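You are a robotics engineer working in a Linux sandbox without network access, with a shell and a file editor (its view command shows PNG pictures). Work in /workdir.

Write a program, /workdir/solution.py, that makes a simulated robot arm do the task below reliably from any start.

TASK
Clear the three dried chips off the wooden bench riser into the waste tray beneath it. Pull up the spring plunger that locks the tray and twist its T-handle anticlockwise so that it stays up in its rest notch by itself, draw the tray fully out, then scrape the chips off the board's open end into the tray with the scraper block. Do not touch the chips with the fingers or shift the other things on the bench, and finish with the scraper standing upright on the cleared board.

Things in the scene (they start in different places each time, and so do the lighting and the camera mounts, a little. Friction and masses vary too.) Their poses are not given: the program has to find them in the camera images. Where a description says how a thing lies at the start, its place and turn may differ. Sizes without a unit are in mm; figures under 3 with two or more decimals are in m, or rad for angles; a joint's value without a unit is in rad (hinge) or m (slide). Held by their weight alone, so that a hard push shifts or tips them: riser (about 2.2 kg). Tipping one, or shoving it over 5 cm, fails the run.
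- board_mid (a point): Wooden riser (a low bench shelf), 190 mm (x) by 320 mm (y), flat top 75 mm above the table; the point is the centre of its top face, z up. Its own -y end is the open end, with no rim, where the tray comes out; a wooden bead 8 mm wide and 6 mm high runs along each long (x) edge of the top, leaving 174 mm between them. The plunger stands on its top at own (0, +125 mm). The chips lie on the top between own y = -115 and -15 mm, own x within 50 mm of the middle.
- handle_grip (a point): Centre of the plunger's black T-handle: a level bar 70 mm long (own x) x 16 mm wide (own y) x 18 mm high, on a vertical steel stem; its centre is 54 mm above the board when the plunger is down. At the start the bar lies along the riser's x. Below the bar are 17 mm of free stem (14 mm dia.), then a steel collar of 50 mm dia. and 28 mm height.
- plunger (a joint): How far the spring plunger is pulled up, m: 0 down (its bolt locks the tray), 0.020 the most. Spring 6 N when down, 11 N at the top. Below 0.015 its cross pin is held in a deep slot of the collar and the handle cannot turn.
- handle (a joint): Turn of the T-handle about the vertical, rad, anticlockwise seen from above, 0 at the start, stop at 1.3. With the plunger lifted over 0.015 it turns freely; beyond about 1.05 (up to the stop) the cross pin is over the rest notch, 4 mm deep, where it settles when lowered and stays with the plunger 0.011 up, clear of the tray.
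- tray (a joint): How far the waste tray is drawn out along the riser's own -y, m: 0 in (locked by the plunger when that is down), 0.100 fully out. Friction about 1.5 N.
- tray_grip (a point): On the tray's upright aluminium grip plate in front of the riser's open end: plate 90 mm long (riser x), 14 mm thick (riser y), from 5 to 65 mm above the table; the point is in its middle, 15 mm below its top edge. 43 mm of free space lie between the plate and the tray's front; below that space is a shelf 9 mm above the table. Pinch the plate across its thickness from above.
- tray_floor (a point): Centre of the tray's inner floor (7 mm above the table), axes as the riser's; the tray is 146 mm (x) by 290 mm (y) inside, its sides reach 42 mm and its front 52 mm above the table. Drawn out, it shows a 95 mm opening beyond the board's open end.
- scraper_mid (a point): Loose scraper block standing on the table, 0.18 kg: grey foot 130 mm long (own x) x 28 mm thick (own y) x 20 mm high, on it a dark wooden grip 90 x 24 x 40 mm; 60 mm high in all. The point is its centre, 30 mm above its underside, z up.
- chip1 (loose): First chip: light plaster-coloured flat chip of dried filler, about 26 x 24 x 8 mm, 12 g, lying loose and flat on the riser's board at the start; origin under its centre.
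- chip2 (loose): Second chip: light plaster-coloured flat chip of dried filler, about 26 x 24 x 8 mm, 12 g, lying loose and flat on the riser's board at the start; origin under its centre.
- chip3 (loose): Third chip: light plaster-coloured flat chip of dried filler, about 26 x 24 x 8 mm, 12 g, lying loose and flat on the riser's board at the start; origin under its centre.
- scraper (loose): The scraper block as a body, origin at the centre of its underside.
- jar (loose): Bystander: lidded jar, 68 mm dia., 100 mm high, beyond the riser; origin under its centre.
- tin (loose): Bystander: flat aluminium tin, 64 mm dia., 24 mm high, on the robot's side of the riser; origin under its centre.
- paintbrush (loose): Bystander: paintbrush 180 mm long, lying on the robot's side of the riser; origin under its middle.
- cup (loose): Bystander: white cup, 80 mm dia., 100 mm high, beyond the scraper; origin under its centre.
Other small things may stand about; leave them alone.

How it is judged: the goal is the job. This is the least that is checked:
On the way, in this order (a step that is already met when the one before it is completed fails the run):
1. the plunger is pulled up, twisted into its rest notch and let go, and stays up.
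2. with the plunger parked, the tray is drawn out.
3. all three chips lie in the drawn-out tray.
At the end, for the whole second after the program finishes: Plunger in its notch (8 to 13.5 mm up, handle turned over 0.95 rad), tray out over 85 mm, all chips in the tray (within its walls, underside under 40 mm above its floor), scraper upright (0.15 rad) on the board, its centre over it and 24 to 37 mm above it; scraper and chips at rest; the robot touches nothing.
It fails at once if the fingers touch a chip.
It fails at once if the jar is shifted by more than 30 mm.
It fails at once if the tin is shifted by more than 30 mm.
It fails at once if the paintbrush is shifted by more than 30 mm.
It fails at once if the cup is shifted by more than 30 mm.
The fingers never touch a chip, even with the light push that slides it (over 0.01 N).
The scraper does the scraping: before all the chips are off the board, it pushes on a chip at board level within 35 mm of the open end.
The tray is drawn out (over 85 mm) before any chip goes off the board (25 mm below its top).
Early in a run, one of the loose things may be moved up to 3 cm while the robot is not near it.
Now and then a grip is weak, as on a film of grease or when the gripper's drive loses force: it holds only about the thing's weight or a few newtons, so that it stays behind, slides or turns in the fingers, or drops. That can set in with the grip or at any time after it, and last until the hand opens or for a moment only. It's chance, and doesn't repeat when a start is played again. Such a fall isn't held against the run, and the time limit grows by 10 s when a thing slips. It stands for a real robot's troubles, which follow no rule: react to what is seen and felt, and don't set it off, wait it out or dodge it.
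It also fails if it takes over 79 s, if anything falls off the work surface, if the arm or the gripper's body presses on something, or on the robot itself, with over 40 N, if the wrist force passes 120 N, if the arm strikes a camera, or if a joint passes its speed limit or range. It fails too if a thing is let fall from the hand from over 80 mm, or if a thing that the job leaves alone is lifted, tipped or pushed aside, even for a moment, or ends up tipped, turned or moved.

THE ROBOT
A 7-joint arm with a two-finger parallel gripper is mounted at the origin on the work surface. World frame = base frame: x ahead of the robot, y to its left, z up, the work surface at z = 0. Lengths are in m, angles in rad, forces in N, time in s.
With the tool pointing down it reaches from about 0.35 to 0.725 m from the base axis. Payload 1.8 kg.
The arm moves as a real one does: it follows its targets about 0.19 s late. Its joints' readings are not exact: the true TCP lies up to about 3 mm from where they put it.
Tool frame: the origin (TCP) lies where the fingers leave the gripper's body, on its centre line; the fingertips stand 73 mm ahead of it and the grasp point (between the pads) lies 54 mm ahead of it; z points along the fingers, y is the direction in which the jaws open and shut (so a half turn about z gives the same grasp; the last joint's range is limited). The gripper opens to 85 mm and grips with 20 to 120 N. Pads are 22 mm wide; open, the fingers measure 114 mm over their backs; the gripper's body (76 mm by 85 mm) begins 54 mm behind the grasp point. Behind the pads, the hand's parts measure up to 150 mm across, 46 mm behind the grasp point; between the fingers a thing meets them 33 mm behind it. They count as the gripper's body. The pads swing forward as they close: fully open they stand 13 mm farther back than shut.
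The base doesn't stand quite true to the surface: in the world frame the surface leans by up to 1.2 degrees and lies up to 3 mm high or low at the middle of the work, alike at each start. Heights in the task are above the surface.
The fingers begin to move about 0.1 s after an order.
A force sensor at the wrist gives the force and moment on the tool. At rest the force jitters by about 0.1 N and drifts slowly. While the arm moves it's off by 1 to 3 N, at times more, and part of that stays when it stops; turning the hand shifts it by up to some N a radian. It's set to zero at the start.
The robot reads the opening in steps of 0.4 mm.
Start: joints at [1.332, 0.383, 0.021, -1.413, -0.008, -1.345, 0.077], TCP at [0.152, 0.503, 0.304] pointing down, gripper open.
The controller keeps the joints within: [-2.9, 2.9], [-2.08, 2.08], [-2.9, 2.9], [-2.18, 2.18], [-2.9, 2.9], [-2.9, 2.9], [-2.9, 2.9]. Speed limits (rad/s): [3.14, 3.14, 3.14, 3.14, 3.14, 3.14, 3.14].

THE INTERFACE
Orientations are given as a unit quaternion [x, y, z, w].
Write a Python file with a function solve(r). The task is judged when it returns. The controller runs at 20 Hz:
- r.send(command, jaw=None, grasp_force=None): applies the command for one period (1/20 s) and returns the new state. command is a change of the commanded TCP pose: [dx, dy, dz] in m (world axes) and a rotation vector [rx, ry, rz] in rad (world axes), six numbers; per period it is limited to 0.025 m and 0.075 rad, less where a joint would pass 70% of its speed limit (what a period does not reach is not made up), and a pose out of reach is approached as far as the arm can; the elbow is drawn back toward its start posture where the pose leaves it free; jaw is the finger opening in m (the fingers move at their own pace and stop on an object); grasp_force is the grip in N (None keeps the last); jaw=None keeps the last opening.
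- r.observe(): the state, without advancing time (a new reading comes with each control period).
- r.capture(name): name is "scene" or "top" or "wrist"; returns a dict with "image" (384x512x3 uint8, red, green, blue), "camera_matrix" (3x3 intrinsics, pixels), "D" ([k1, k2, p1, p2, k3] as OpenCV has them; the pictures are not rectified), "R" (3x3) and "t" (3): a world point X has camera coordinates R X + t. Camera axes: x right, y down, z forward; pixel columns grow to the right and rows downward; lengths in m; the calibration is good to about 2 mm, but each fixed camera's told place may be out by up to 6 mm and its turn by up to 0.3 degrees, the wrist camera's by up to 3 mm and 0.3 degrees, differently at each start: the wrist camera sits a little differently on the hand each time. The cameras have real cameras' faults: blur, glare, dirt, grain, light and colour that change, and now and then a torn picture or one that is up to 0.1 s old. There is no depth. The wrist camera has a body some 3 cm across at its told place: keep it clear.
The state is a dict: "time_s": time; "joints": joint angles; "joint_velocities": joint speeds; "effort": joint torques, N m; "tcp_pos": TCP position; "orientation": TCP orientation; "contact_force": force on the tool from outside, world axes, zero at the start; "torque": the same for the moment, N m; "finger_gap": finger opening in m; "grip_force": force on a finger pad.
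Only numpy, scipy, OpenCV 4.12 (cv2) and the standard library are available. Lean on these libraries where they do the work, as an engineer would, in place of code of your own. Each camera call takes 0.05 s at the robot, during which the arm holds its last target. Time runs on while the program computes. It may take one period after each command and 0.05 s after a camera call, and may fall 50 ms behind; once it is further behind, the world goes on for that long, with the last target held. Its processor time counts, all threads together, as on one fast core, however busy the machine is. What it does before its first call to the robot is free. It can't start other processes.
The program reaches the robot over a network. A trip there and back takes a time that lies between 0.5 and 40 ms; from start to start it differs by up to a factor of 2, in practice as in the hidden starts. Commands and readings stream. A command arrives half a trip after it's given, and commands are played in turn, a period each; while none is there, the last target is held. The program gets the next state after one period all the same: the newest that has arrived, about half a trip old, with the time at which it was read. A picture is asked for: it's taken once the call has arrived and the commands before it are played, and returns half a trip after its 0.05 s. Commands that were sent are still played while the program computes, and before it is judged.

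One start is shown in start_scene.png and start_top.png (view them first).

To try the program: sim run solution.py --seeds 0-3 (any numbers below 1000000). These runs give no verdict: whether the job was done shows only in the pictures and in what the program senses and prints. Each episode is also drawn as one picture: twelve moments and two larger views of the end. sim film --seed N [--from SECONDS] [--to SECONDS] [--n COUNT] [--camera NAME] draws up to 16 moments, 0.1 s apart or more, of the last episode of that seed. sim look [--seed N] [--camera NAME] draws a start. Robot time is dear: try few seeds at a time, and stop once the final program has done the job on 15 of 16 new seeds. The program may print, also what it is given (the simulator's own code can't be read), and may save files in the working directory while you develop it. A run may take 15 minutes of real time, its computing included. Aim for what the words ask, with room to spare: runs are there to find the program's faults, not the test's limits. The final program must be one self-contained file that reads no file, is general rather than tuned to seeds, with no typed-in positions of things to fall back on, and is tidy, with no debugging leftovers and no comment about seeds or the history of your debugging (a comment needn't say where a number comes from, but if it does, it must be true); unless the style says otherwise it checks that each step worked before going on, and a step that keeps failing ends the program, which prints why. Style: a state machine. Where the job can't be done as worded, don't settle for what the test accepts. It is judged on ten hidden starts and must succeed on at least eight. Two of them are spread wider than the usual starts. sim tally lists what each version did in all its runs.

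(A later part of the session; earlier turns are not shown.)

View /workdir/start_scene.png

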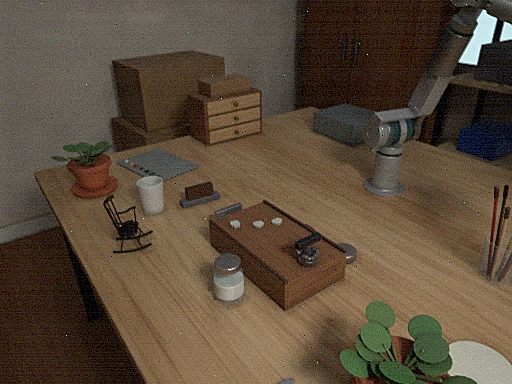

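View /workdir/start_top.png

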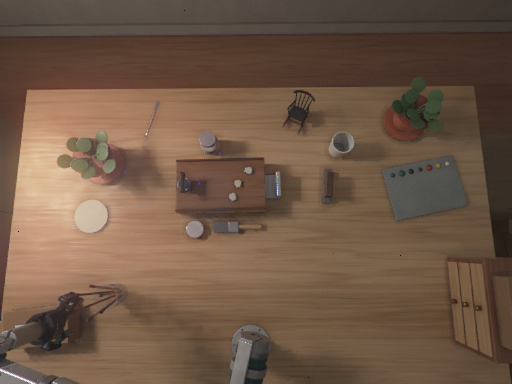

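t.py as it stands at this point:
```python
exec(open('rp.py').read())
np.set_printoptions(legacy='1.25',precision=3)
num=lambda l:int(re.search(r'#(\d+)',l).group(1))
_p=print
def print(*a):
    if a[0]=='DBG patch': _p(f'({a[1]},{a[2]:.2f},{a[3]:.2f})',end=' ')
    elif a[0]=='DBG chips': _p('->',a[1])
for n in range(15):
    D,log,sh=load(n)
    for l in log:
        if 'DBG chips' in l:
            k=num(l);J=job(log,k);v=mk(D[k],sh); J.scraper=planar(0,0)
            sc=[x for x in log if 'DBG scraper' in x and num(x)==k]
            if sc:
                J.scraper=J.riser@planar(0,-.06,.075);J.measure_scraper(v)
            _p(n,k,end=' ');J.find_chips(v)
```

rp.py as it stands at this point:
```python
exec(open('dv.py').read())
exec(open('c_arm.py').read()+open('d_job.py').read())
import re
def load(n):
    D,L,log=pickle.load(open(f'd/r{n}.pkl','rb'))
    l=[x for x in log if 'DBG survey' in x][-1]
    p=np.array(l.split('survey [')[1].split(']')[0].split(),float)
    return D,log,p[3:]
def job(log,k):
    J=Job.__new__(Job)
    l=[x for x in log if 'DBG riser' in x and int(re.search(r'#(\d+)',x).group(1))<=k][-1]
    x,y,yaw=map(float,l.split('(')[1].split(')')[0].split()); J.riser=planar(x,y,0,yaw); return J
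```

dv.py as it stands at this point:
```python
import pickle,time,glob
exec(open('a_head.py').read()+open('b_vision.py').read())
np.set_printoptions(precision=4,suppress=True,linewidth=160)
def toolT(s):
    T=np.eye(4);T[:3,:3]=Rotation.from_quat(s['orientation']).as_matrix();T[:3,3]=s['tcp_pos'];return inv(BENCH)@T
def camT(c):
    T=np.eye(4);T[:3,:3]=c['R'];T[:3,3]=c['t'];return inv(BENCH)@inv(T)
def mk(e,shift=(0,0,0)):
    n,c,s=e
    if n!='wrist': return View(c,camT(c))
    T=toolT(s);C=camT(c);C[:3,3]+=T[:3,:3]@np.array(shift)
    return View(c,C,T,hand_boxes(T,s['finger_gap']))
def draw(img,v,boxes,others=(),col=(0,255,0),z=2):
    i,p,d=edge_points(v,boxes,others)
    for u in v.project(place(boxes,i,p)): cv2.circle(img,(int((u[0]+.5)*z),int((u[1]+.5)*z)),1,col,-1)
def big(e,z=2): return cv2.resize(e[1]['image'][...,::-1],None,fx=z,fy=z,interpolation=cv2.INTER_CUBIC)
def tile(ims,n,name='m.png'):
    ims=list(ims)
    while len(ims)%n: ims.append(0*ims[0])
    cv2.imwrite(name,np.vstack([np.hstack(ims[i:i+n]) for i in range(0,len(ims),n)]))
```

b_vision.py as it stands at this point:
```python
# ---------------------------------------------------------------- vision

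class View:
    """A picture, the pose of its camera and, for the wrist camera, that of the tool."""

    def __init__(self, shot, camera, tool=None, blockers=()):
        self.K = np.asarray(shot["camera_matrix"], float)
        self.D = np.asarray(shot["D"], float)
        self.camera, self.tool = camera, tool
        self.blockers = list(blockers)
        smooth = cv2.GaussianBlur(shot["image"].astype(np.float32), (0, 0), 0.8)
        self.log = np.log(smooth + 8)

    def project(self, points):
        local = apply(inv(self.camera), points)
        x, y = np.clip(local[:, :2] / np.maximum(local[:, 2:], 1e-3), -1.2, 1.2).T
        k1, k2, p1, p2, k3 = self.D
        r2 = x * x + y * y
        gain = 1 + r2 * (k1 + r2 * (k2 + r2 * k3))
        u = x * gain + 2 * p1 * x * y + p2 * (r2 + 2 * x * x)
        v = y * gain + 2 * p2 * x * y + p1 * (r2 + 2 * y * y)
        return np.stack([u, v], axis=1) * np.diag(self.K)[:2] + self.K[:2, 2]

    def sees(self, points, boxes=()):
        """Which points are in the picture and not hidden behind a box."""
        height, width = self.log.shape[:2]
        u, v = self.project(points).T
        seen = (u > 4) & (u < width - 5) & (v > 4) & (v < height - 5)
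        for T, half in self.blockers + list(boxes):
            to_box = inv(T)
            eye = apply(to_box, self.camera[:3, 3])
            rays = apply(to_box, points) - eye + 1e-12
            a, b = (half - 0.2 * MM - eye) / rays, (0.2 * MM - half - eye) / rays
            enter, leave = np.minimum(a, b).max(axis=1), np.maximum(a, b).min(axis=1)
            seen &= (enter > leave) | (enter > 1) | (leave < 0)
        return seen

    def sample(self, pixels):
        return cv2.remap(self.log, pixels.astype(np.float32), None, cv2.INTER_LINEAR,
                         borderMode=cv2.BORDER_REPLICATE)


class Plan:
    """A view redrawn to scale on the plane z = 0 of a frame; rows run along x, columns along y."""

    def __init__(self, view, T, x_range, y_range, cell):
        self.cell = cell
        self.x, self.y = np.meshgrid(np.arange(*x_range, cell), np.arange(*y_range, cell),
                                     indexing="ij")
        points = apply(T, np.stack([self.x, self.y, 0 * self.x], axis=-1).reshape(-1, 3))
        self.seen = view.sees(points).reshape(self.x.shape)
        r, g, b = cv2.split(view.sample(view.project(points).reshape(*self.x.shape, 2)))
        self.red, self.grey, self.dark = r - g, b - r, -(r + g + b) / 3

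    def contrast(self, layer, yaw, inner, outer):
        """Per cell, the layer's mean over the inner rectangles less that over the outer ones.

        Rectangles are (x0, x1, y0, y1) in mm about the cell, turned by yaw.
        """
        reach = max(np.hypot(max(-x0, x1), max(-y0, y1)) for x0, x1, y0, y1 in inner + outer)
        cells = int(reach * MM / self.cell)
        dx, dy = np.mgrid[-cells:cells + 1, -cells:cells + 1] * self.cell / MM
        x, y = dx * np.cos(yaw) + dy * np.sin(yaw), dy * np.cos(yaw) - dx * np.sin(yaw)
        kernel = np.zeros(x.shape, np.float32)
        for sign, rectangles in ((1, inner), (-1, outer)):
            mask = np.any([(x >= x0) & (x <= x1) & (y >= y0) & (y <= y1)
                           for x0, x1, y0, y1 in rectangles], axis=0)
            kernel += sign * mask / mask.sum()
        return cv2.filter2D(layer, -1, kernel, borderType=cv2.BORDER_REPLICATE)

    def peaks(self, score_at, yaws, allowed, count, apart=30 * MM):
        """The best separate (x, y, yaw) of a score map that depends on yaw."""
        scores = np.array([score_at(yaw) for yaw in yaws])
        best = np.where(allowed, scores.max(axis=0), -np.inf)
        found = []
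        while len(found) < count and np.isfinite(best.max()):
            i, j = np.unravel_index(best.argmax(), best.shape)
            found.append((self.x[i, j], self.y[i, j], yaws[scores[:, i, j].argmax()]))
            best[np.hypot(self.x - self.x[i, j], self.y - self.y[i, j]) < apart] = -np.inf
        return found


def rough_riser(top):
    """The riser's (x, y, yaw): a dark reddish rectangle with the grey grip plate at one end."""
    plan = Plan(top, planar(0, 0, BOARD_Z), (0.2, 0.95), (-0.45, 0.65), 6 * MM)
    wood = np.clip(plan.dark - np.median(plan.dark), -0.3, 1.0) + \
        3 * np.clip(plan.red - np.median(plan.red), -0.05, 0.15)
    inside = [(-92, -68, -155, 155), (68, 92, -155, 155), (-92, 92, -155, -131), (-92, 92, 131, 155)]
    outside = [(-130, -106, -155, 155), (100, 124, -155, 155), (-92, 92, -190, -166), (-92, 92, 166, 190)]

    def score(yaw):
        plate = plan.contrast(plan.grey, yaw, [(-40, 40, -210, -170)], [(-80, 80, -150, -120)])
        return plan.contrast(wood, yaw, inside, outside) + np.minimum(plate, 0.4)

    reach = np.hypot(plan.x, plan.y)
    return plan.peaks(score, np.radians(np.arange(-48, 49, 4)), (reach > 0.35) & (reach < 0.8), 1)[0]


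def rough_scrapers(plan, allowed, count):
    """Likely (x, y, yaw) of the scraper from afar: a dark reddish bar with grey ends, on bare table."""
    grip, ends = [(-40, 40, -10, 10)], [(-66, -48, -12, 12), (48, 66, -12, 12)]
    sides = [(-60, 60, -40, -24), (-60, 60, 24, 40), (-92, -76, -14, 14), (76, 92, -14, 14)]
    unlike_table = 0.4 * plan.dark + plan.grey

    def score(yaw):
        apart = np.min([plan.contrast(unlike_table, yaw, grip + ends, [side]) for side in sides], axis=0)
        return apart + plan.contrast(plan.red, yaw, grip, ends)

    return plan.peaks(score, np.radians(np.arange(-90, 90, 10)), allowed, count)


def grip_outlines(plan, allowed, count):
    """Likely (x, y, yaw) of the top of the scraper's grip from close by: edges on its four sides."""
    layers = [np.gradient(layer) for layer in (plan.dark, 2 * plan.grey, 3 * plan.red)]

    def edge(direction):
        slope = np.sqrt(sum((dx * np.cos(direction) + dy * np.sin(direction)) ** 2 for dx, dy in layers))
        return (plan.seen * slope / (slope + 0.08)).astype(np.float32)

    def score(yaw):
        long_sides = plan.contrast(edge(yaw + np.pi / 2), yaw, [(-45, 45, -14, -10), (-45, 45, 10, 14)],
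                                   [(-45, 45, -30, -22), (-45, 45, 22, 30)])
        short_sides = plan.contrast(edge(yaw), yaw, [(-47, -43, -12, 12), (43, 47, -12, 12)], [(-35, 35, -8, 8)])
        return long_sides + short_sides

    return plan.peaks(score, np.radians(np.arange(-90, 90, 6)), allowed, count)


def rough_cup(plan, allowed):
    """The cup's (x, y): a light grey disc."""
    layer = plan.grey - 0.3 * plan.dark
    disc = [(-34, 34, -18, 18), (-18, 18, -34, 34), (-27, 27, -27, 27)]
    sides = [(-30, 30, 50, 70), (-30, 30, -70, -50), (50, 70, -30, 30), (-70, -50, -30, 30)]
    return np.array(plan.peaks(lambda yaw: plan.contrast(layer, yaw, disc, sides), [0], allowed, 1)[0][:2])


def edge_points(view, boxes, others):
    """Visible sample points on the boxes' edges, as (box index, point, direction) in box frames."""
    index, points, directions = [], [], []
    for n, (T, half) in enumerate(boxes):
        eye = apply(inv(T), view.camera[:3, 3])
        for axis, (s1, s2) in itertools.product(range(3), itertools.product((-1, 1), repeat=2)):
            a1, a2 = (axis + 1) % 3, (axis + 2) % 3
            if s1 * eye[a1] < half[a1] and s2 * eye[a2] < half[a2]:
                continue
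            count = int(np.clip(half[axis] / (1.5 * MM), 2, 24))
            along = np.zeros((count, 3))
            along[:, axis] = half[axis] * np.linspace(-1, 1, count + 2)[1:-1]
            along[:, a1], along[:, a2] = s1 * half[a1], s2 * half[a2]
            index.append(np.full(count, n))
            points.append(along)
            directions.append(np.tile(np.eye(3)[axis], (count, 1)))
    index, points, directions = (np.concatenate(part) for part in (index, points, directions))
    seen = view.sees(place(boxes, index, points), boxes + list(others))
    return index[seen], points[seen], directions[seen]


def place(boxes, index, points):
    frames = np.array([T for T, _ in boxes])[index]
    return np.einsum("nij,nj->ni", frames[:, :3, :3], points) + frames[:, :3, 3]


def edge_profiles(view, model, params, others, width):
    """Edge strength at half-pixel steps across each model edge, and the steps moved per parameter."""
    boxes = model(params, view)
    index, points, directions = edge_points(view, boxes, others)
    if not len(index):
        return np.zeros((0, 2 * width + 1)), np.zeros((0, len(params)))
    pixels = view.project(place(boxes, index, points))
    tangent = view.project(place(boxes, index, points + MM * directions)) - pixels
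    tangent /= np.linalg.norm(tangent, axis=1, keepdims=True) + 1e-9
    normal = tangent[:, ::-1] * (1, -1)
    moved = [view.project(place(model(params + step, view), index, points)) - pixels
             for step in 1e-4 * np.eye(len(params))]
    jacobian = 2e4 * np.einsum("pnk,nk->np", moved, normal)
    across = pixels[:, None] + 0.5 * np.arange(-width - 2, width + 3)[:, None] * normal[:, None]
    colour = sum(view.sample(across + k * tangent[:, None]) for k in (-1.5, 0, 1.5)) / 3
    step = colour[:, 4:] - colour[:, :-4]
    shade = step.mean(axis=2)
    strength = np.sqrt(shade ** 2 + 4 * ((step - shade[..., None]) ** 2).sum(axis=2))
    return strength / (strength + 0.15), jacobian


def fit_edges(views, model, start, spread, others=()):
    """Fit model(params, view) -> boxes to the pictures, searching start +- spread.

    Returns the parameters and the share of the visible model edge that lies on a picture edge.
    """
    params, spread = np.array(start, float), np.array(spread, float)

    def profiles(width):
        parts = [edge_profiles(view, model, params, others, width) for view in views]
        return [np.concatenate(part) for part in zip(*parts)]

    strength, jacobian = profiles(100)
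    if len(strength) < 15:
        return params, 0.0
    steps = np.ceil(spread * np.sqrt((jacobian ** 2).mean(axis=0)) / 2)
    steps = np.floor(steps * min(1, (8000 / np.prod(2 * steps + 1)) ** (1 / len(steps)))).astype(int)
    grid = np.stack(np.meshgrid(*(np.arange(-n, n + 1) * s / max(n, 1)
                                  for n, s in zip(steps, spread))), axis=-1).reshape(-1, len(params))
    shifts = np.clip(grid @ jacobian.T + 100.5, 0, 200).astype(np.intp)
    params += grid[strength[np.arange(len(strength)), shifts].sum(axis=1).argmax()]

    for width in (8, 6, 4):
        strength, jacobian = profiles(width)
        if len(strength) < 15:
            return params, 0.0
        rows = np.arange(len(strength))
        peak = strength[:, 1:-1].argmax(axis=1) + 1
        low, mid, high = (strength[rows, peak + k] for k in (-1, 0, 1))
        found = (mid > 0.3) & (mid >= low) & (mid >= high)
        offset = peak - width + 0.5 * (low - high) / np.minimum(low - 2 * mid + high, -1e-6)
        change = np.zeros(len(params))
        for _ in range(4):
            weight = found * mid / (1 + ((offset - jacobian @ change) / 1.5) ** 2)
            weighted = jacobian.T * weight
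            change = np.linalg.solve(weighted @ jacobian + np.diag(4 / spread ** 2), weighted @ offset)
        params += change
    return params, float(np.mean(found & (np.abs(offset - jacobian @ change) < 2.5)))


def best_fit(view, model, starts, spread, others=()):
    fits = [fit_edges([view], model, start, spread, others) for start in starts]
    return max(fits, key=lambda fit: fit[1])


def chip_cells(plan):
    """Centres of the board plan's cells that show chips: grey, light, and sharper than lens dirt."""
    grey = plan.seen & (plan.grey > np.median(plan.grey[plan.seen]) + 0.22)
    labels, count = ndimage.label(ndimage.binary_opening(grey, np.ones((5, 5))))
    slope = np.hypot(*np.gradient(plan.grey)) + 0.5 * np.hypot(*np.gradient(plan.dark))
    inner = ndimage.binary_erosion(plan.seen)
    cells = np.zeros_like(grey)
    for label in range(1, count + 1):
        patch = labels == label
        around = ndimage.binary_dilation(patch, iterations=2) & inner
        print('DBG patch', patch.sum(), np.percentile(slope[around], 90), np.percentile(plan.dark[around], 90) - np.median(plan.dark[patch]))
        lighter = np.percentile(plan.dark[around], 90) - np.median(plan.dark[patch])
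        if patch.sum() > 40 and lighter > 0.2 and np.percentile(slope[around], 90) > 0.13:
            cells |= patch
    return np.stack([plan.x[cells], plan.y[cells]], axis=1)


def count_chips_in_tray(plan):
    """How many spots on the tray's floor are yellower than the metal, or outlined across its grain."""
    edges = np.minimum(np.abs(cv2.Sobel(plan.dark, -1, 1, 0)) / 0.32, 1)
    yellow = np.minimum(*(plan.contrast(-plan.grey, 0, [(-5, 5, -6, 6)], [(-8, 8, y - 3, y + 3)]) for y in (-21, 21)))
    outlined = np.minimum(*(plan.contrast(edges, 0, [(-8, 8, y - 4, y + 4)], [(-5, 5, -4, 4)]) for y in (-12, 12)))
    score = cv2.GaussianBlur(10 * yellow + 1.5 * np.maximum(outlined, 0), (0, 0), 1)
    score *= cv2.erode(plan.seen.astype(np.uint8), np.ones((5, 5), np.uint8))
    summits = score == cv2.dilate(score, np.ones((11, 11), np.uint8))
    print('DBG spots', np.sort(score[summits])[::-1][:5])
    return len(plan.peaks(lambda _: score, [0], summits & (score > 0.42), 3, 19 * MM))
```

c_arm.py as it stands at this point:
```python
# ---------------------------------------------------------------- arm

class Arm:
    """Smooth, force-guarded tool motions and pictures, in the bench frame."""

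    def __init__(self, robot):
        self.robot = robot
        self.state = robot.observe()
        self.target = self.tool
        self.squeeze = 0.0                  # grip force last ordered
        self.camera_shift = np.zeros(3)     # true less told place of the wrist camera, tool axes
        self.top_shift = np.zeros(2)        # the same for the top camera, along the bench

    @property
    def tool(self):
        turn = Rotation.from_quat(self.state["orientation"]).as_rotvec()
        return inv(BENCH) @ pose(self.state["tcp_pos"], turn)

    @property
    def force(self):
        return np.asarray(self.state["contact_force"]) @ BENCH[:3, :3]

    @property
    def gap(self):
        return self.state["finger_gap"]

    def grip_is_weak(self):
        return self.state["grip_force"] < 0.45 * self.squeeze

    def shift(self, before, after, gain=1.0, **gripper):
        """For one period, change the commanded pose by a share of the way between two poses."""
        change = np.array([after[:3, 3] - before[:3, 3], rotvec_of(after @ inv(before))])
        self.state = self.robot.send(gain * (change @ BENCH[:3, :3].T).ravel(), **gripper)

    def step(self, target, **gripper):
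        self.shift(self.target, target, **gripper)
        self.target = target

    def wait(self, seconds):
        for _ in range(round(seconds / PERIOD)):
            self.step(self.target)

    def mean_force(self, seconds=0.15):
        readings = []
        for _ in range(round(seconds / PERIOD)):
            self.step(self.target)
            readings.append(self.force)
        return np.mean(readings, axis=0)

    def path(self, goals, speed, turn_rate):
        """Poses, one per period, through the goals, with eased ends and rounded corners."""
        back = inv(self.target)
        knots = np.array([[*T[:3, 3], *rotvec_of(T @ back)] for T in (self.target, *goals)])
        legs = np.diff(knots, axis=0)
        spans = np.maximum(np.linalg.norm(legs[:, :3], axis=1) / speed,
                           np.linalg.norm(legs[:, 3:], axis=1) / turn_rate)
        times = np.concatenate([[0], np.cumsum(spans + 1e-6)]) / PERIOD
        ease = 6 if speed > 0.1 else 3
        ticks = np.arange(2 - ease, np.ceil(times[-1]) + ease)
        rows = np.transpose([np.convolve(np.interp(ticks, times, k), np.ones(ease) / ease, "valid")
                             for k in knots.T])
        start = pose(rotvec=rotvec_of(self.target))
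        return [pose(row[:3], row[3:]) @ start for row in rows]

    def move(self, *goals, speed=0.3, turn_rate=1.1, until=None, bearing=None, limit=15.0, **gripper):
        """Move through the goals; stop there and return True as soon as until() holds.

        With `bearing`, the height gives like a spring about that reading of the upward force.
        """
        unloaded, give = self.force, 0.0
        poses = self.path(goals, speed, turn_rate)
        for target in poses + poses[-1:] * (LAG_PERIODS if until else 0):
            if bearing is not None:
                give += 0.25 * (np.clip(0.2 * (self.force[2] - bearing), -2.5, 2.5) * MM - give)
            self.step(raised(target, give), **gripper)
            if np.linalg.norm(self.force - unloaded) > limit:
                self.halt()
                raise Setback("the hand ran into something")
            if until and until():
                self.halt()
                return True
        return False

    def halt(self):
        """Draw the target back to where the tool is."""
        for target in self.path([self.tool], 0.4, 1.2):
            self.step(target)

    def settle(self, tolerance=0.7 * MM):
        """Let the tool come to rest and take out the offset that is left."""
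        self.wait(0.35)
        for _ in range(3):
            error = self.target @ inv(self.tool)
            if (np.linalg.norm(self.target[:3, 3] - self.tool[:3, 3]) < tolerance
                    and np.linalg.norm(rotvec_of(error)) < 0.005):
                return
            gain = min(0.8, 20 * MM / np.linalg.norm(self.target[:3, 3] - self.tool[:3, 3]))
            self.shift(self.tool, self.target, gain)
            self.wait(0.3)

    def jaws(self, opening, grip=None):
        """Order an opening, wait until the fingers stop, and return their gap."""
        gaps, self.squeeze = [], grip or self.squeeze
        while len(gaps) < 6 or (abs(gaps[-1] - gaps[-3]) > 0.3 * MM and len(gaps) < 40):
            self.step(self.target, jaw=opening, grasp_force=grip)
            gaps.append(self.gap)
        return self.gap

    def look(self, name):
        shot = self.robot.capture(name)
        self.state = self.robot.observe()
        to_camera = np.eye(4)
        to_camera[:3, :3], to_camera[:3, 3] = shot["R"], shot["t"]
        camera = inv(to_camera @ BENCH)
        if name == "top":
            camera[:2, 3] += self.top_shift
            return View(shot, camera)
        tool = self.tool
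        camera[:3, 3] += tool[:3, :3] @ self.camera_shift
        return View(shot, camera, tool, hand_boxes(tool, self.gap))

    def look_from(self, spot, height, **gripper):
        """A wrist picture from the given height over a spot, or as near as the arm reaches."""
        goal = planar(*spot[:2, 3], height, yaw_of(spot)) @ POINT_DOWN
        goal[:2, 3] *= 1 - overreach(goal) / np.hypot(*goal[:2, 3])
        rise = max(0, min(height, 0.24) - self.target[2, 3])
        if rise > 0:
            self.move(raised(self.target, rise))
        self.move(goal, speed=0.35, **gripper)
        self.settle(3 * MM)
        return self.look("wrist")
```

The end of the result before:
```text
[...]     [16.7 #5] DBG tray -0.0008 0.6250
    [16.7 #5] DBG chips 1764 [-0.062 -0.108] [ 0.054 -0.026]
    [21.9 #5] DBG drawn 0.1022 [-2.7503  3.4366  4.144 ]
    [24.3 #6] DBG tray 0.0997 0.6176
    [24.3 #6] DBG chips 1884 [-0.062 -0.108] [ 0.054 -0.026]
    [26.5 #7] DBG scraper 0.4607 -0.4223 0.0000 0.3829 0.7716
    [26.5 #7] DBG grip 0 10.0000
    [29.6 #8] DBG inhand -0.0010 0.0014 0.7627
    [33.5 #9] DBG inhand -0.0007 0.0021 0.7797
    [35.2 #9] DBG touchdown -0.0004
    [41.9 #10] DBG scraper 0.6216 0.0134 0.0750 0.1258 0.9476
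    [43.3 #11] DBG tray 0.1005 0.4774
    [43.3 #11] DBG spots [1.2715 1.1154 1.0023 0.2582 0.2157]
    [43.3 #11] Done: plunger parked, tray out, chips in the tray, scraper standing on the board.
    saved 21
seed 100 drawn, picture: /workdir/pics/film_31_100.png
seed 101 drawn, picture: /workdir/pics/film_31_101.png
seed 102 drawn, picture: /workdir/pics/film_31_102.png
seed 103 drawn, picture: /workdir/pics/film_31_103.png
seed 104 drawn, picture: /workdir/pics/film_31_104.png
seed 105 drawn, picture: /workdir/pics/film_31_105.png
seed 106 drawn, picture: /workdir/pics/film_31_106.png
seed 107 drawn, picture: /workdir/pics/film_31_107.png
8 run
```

```bash
cd /workdir; python3 - <<'E'
exec(open('dv.py').read())
ims=[]
for n,ks in ((22,[0,1,3,5,6,13,14]),(18,[4,7,12])):
    D,L,log=pickle.load(open(f'd/r{n}.pkl','rb')); ims+=[big(D[k],1) for k in ks]
    print(*log[:12],sep='\n')
    if n==22:
        for k in (0,2,4): print(rough_riser(mk(D[k])))
tile(ims,4)
for n in range(23):
    D,L,log=pickle.load(open(f'd/r{n}.pkl','rb')); print(n,[l.split()[-1][:4] for l in log if 'DBG riser' in l or 'DBG survey' in l])
E
```

View /workdir/m.png

```text
[2.9 #1] DBG riser (0.5780 0.1514 -0.0029) 0.3743
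[2.9 #1] 3.0 s, survey: the riser is not seen where it should be
[5.0 #3] DBG riser (0.5702 0.2186 -0.7123) 0.0231
[5.0 #3] 5.0 s, survey: the riser is not seen where it should be
[7.1 #5] DBG riser (0.6085 0.1504 -0.0119) 0.8387
[8.9 #6] DBG riser (0.6081 0.1509 -0.0100) 0.9304
[8.9 #6] DBG survey [ 0.6086  0.1506 -0.0105  0.0004  0.0001  0.0009] 0.7885
[8.9 #6] DBG top [ 0.0055 -0.0049] 0.7103
[13.1 #6] DBG pull 11.4712 0.0166
[15.9 #6] DBG twisted 11.8995 0.0175
[16.6 #6] DBG lowered 7.7937 0.0109
[18.2 #7] DBG riser (0.6077 0.1518 -0.0138) 0.8553
(np.float64(0.5660000000000003), np.float64(0.14400000000000052), np.float64(0.0))
(np.float64(0.5900000000000003), np.float64(0.22200000000000059), np.float64(-0.8377580409572782))
(np.float64(0.6080000000000003), np.float64(0.1380000000000005), np.float64(0.0))
[2.6 #1] DBG riser (0.5594 0.2384 0.1897) 0.7299
[4.5 #2] DBG riser (0.5561 0.2389 0.1877) 0.7965
[4.5 #2] DBG survey [ 0.5582  0.2411  0.1889  0.0024 -0.0016 -0.0003] 0.7113
[4.5 #2] DBG top [0.0075 0.0115] 0.7542
[9.0 #2] DBG pull 11.5293 0.0167
[11.8 #2] DBG twisted 11.7154 0.0172
[12.6 #2] DBG lowered 5.5045 0.0108
[14.2 #3] DBG riser (0.5574 0.2423 0.1904) 0.7578
[14.2 #3] DBG handle 0.0094 1.2043 0.7879
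[14.2 #4] DBG bench (0.3950 -0.4700 0.3491) [ 0.46  -0.535]
[16.2 #5] DBG riser (0.5560 0.2428 0.1919) 0.8013
[16.2 #5] DBG tray -0.0003 0.6667
0 ['0.70', '0.92', '0.76', '0.80', '0.95', '0.71', '0.86']
1 ['0.64', '0.83', '0.73', '0.71', '0.79', '0.77', '0.80']
2 ['0.58', '0.96', '0.70', '0.67', '0.82', '0.73', '0.83', '0.84', '0.87', '0.92']
3 ['0.72', '0.95', '0.74', '0.72', '0.97', '0.93', '0.80', '0.95', '0.94', '0.95', '0.95']
4 ['0.77', '0.92', '0.77', '0.73', '0.87', '0.88', '0.77', '0.83', '0.85', '0.90', '0.82']
5 ['0.62', '0.75', '0.71', '0.73', '0.84', '0.75']
6 ['0.58', '0.92', '0.72', '0.66', '0.96', '0.94', '0.80', '0.98', '0.95']
7 ['0.69', '0.70', '0.75', '0.77', '0.83', '0.84', '0.86', '0.63', '0.77']
8 ['0.75', '0.93', '0.79', '0.71', '0.96', '0.70', '1.00']
9 ['0.62', '0.90', '0.74', '0.65', '0.77', '0.73', '0.78']
10 ['0.64', '0.84', '0.71', '0.76', '0.73', '0.76', '0.71', '0.77', '0.77']
11 ['0.75', '0.82', '0.75', '0.78', '0.97', '0.80', '0.73']
12 ['0.78', '0.97', '0.77', '0.85', '0.90', '0.73', '0.83']
13 ['0.76', '0.94', '0.80', '0.78', '0.76', '0.64', '0.81']
14 ['0.82', '0.97', '0.81', '0.84', '0.98', '0.97', '0.83', '1.00']
15 ['0.76', '0.94', '0.76', '0.81', '0.85', '0.69', '0.85']
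16 ['0.65', '0.98', '0.69', '0.75', '0.97', '0.78', '0.99']
17 ['0.68', '0.85', '0.75', '0.80', '0.95', '0.80', '0.92']
18 ['0.72', '0.79', '0.71', '0.75', '0.80', '0.68', '0.83']
19 ['0.68', '0.93', '0.75', '0.66', '0.97', '0.77', '0.99']
20 ['0.80', '0.95', '0.76', '0.79', '0.94', '0.79', '0.92']
21 ['0.68', '0.73', '0.73', '0.69', '0.78', '0.80', '0.83']
22 ['0.37', '0.02', '0.83', '0.93', '0.78', '0.85', '0.82', '0.75', '0.91']
```

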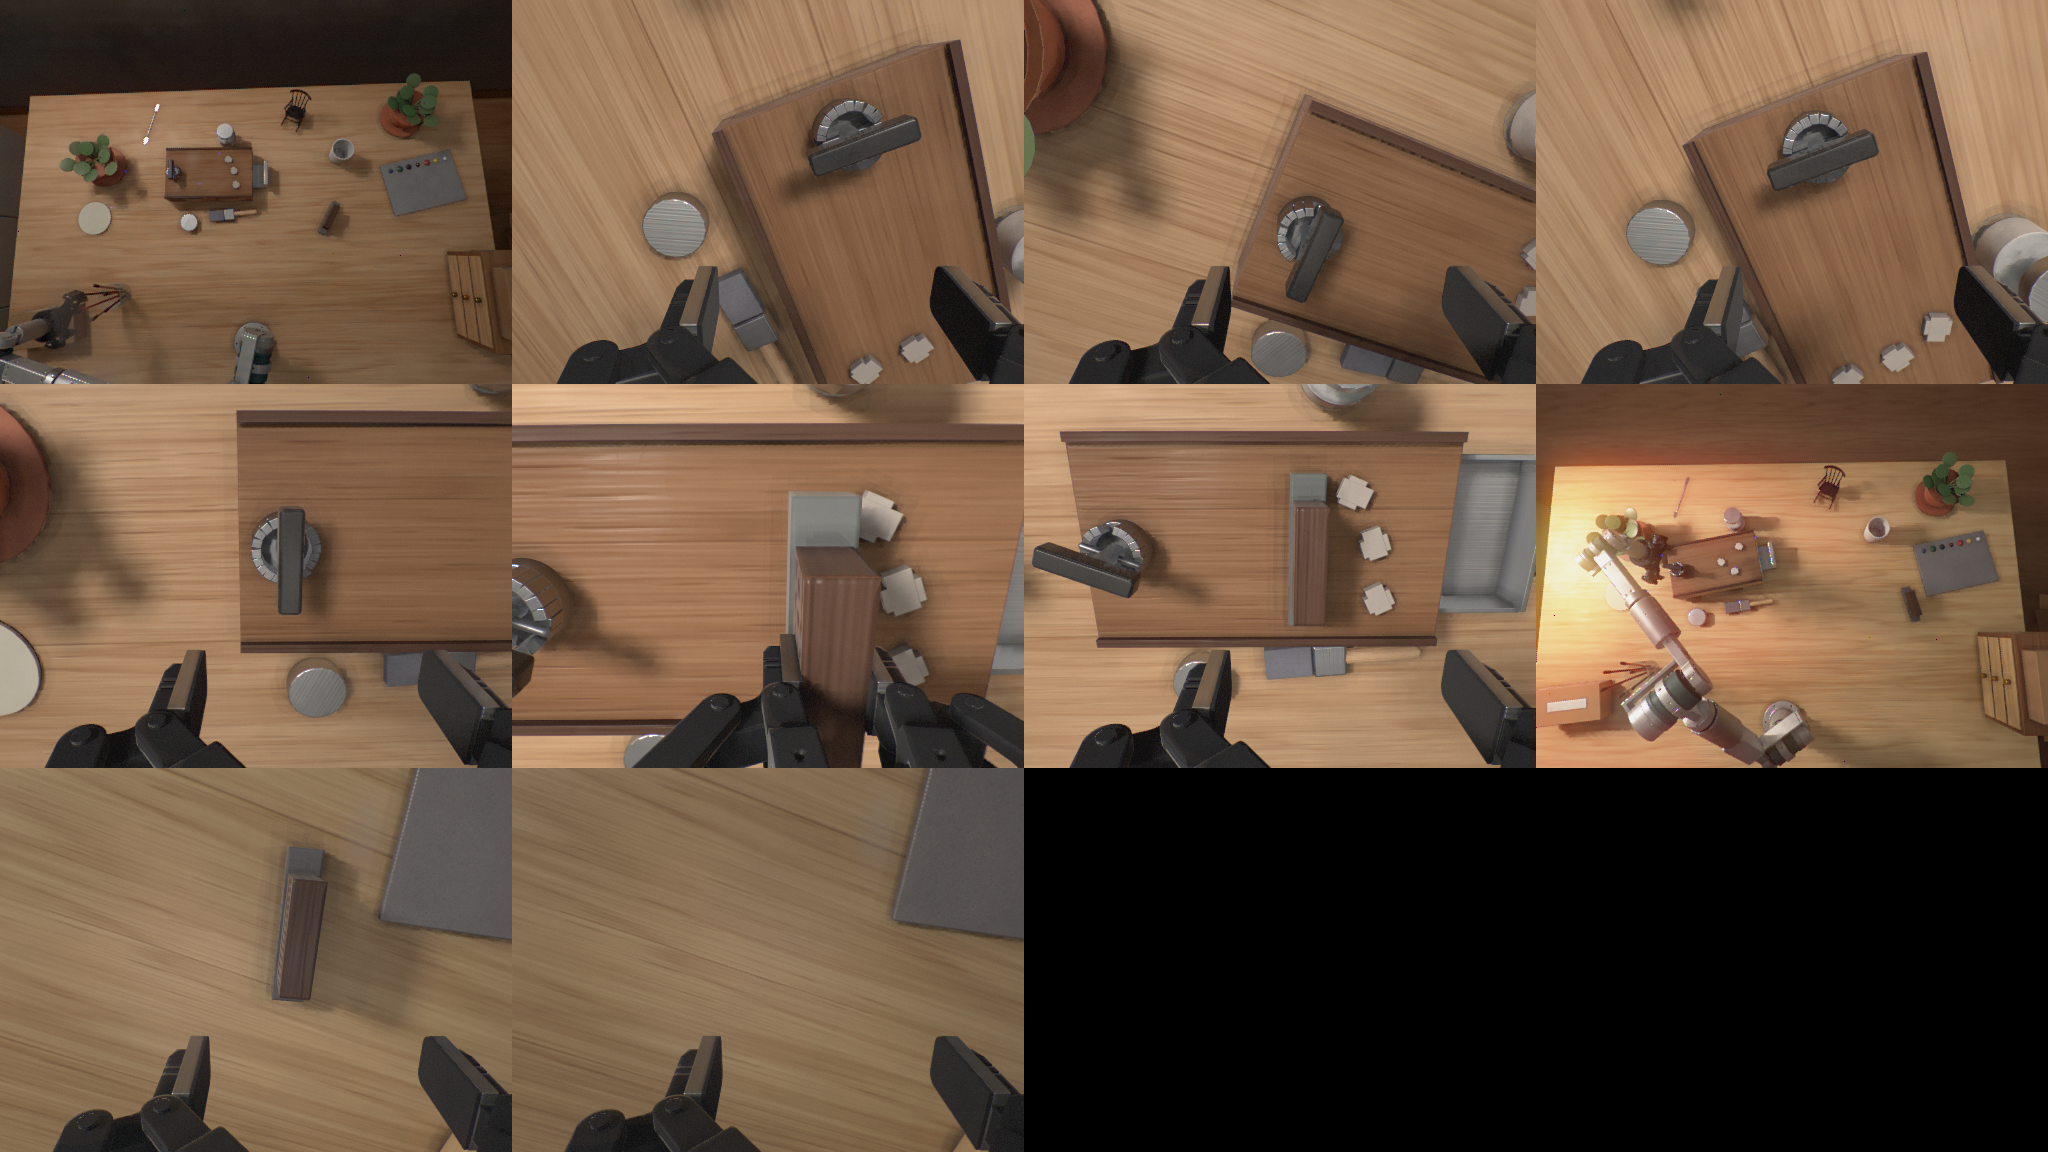

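```bash
cd /workdir; python3 - <<'E'
s=open('b_vision.py').read()
a=s.index("def rough_cup");b=s.index("def edge_points")
s=s[:a]+'''def rough_cup(plan, allowed):
    """The cup's (x, y): a light grey disc with bare table on at least three sides."""
    layer = plan.grey - 0.3 * plan.dark
    disc = [(-34, 34, -18, 18), (-18, 18, -34, 34), (-27, 27, -27, 27)]
    sides = [(-30, 30, 50, 70), (-30, 30, -70, -50), (50, 70, -30, 30), (-70, -50, -30, 30)]
    contrasts = np.sort([plan.contrast(layer, 0, disc, [side]) for side in sides], axis=0)
    return np.array(plan.peaks(lambda _: contrasts[:2].mean(axis=0), [0], allowed, 1)[0][:2])


'''+s[b:]
open('b_vision.py','w').write(s)
s=open('c_arm.py').read()
s=s.replace('''        tool = self.tool
        camera[:3''','''        if self.mount is None:
            self.mount = inv(self.tool) @ camera
        tool = camera @ inv(self.mount)
        camera[:3''')
s=s.replace("        self.camera_shift = np.zeros(3) ","        self.mount = None                   # told pose of the wrist camera on the tool\n        self.camera_shift = np.zeros(3) ")
open('c_arm.py','w').write(s)
E
cat > t.py <<'E'
exec(open('rp.py').read())
ims=[];seen=set()
def one(top,e,R=None):
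    x,y,yaw=rough_riser(top); R0=planar(x,y,0,yaw)
    if R is not None: print(np.round((R0[:2,3]-R[:2,3])*1000),round(yaw-yaw_of(R),2),end=' | ')
    else: R=R0
    def plan_at(height):
            plan = Plan(top, planar(0, 0, height), (0.15, 0.95), (-0.7, 0.2), 5 * MM)
            own = apply(inv(R), np.stack([plan.x, plan.y, 0 * plan.x], axis=-1))
            return plan, own[..., 1] < PLATE_Y - 40 * MM, np.hypot(plan.x, plan.y)
    plan, allowed, reach = plan_at(90 * MM)
    cup = rough_cup(plan, allowed & (reach > 0.45) & (reach < 0.9))
    im=big(e,2);draw(im,top,riser_boxes(R0))
    a=np.arange(0,6.3,.3)
    for u in top.project(np.c_[cup[0]+.04*np.cos(a),cup[1]+.04*np.sin(a),0*a+.1]): cv2.circle(im,(int(u[0]*2+1),int(u[1]*2+1)),2,(0,0,255),-1)
    ims.append(cv2.resize(im[170:500,200:860],None,fx=.45,fy=.45,interpolation=cv2.INTER_AREA))
for n in range(23):
    D,log,sh=load(n); one(mk(D[0]),D[0],job(log,6).riser)
c=dict(D[0][1])
for i in range(15,36):
    c['image']=cv2.imread(f'd/look{i}.png')[...,::-1].copy(); one(View(c,camT(c)),('',c))
tile(ims,7)
D,log,sh=load(22);tile([cv2.resize(big(D[k],1)[120:240,140:300],None,fx=4,fy=4) for k in (0,2,4)],3,'m2.png')
E
python3 t.py
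```

View /workdir/m.png

View /workdir/m2.png

```text
[ 6. -4.] -0.05 | [ 0. -8.] -0.02 | [ 3. -4.] 0.02 | [  2. -12.] -0.02 | [-1.  0.] 0.02 | [ 1. -9.] -0.02 | [3. 0.] -0.01 | [-1. -4.] -0.02 | [ 4. -7.] -0.01 | [15.  2.] -0.01 | [  1. -10.] -0.02 | [ 5. -6.] 0.02 | [ 4. -5.] -0.03 | [ 3. -6.] 0.02 | [-7.  0.] 0.02 | [  1. -16.] 0.01 | [ 1. -4.] 0.0 | [9. 1.] 0.02 | [-2.  9.] 0.02 | [13.  1.] -0.03 | [-5. -5.] -0.03 | [ 0. -9.] 0.0 | [-42.  -7.] 0.01 |
```

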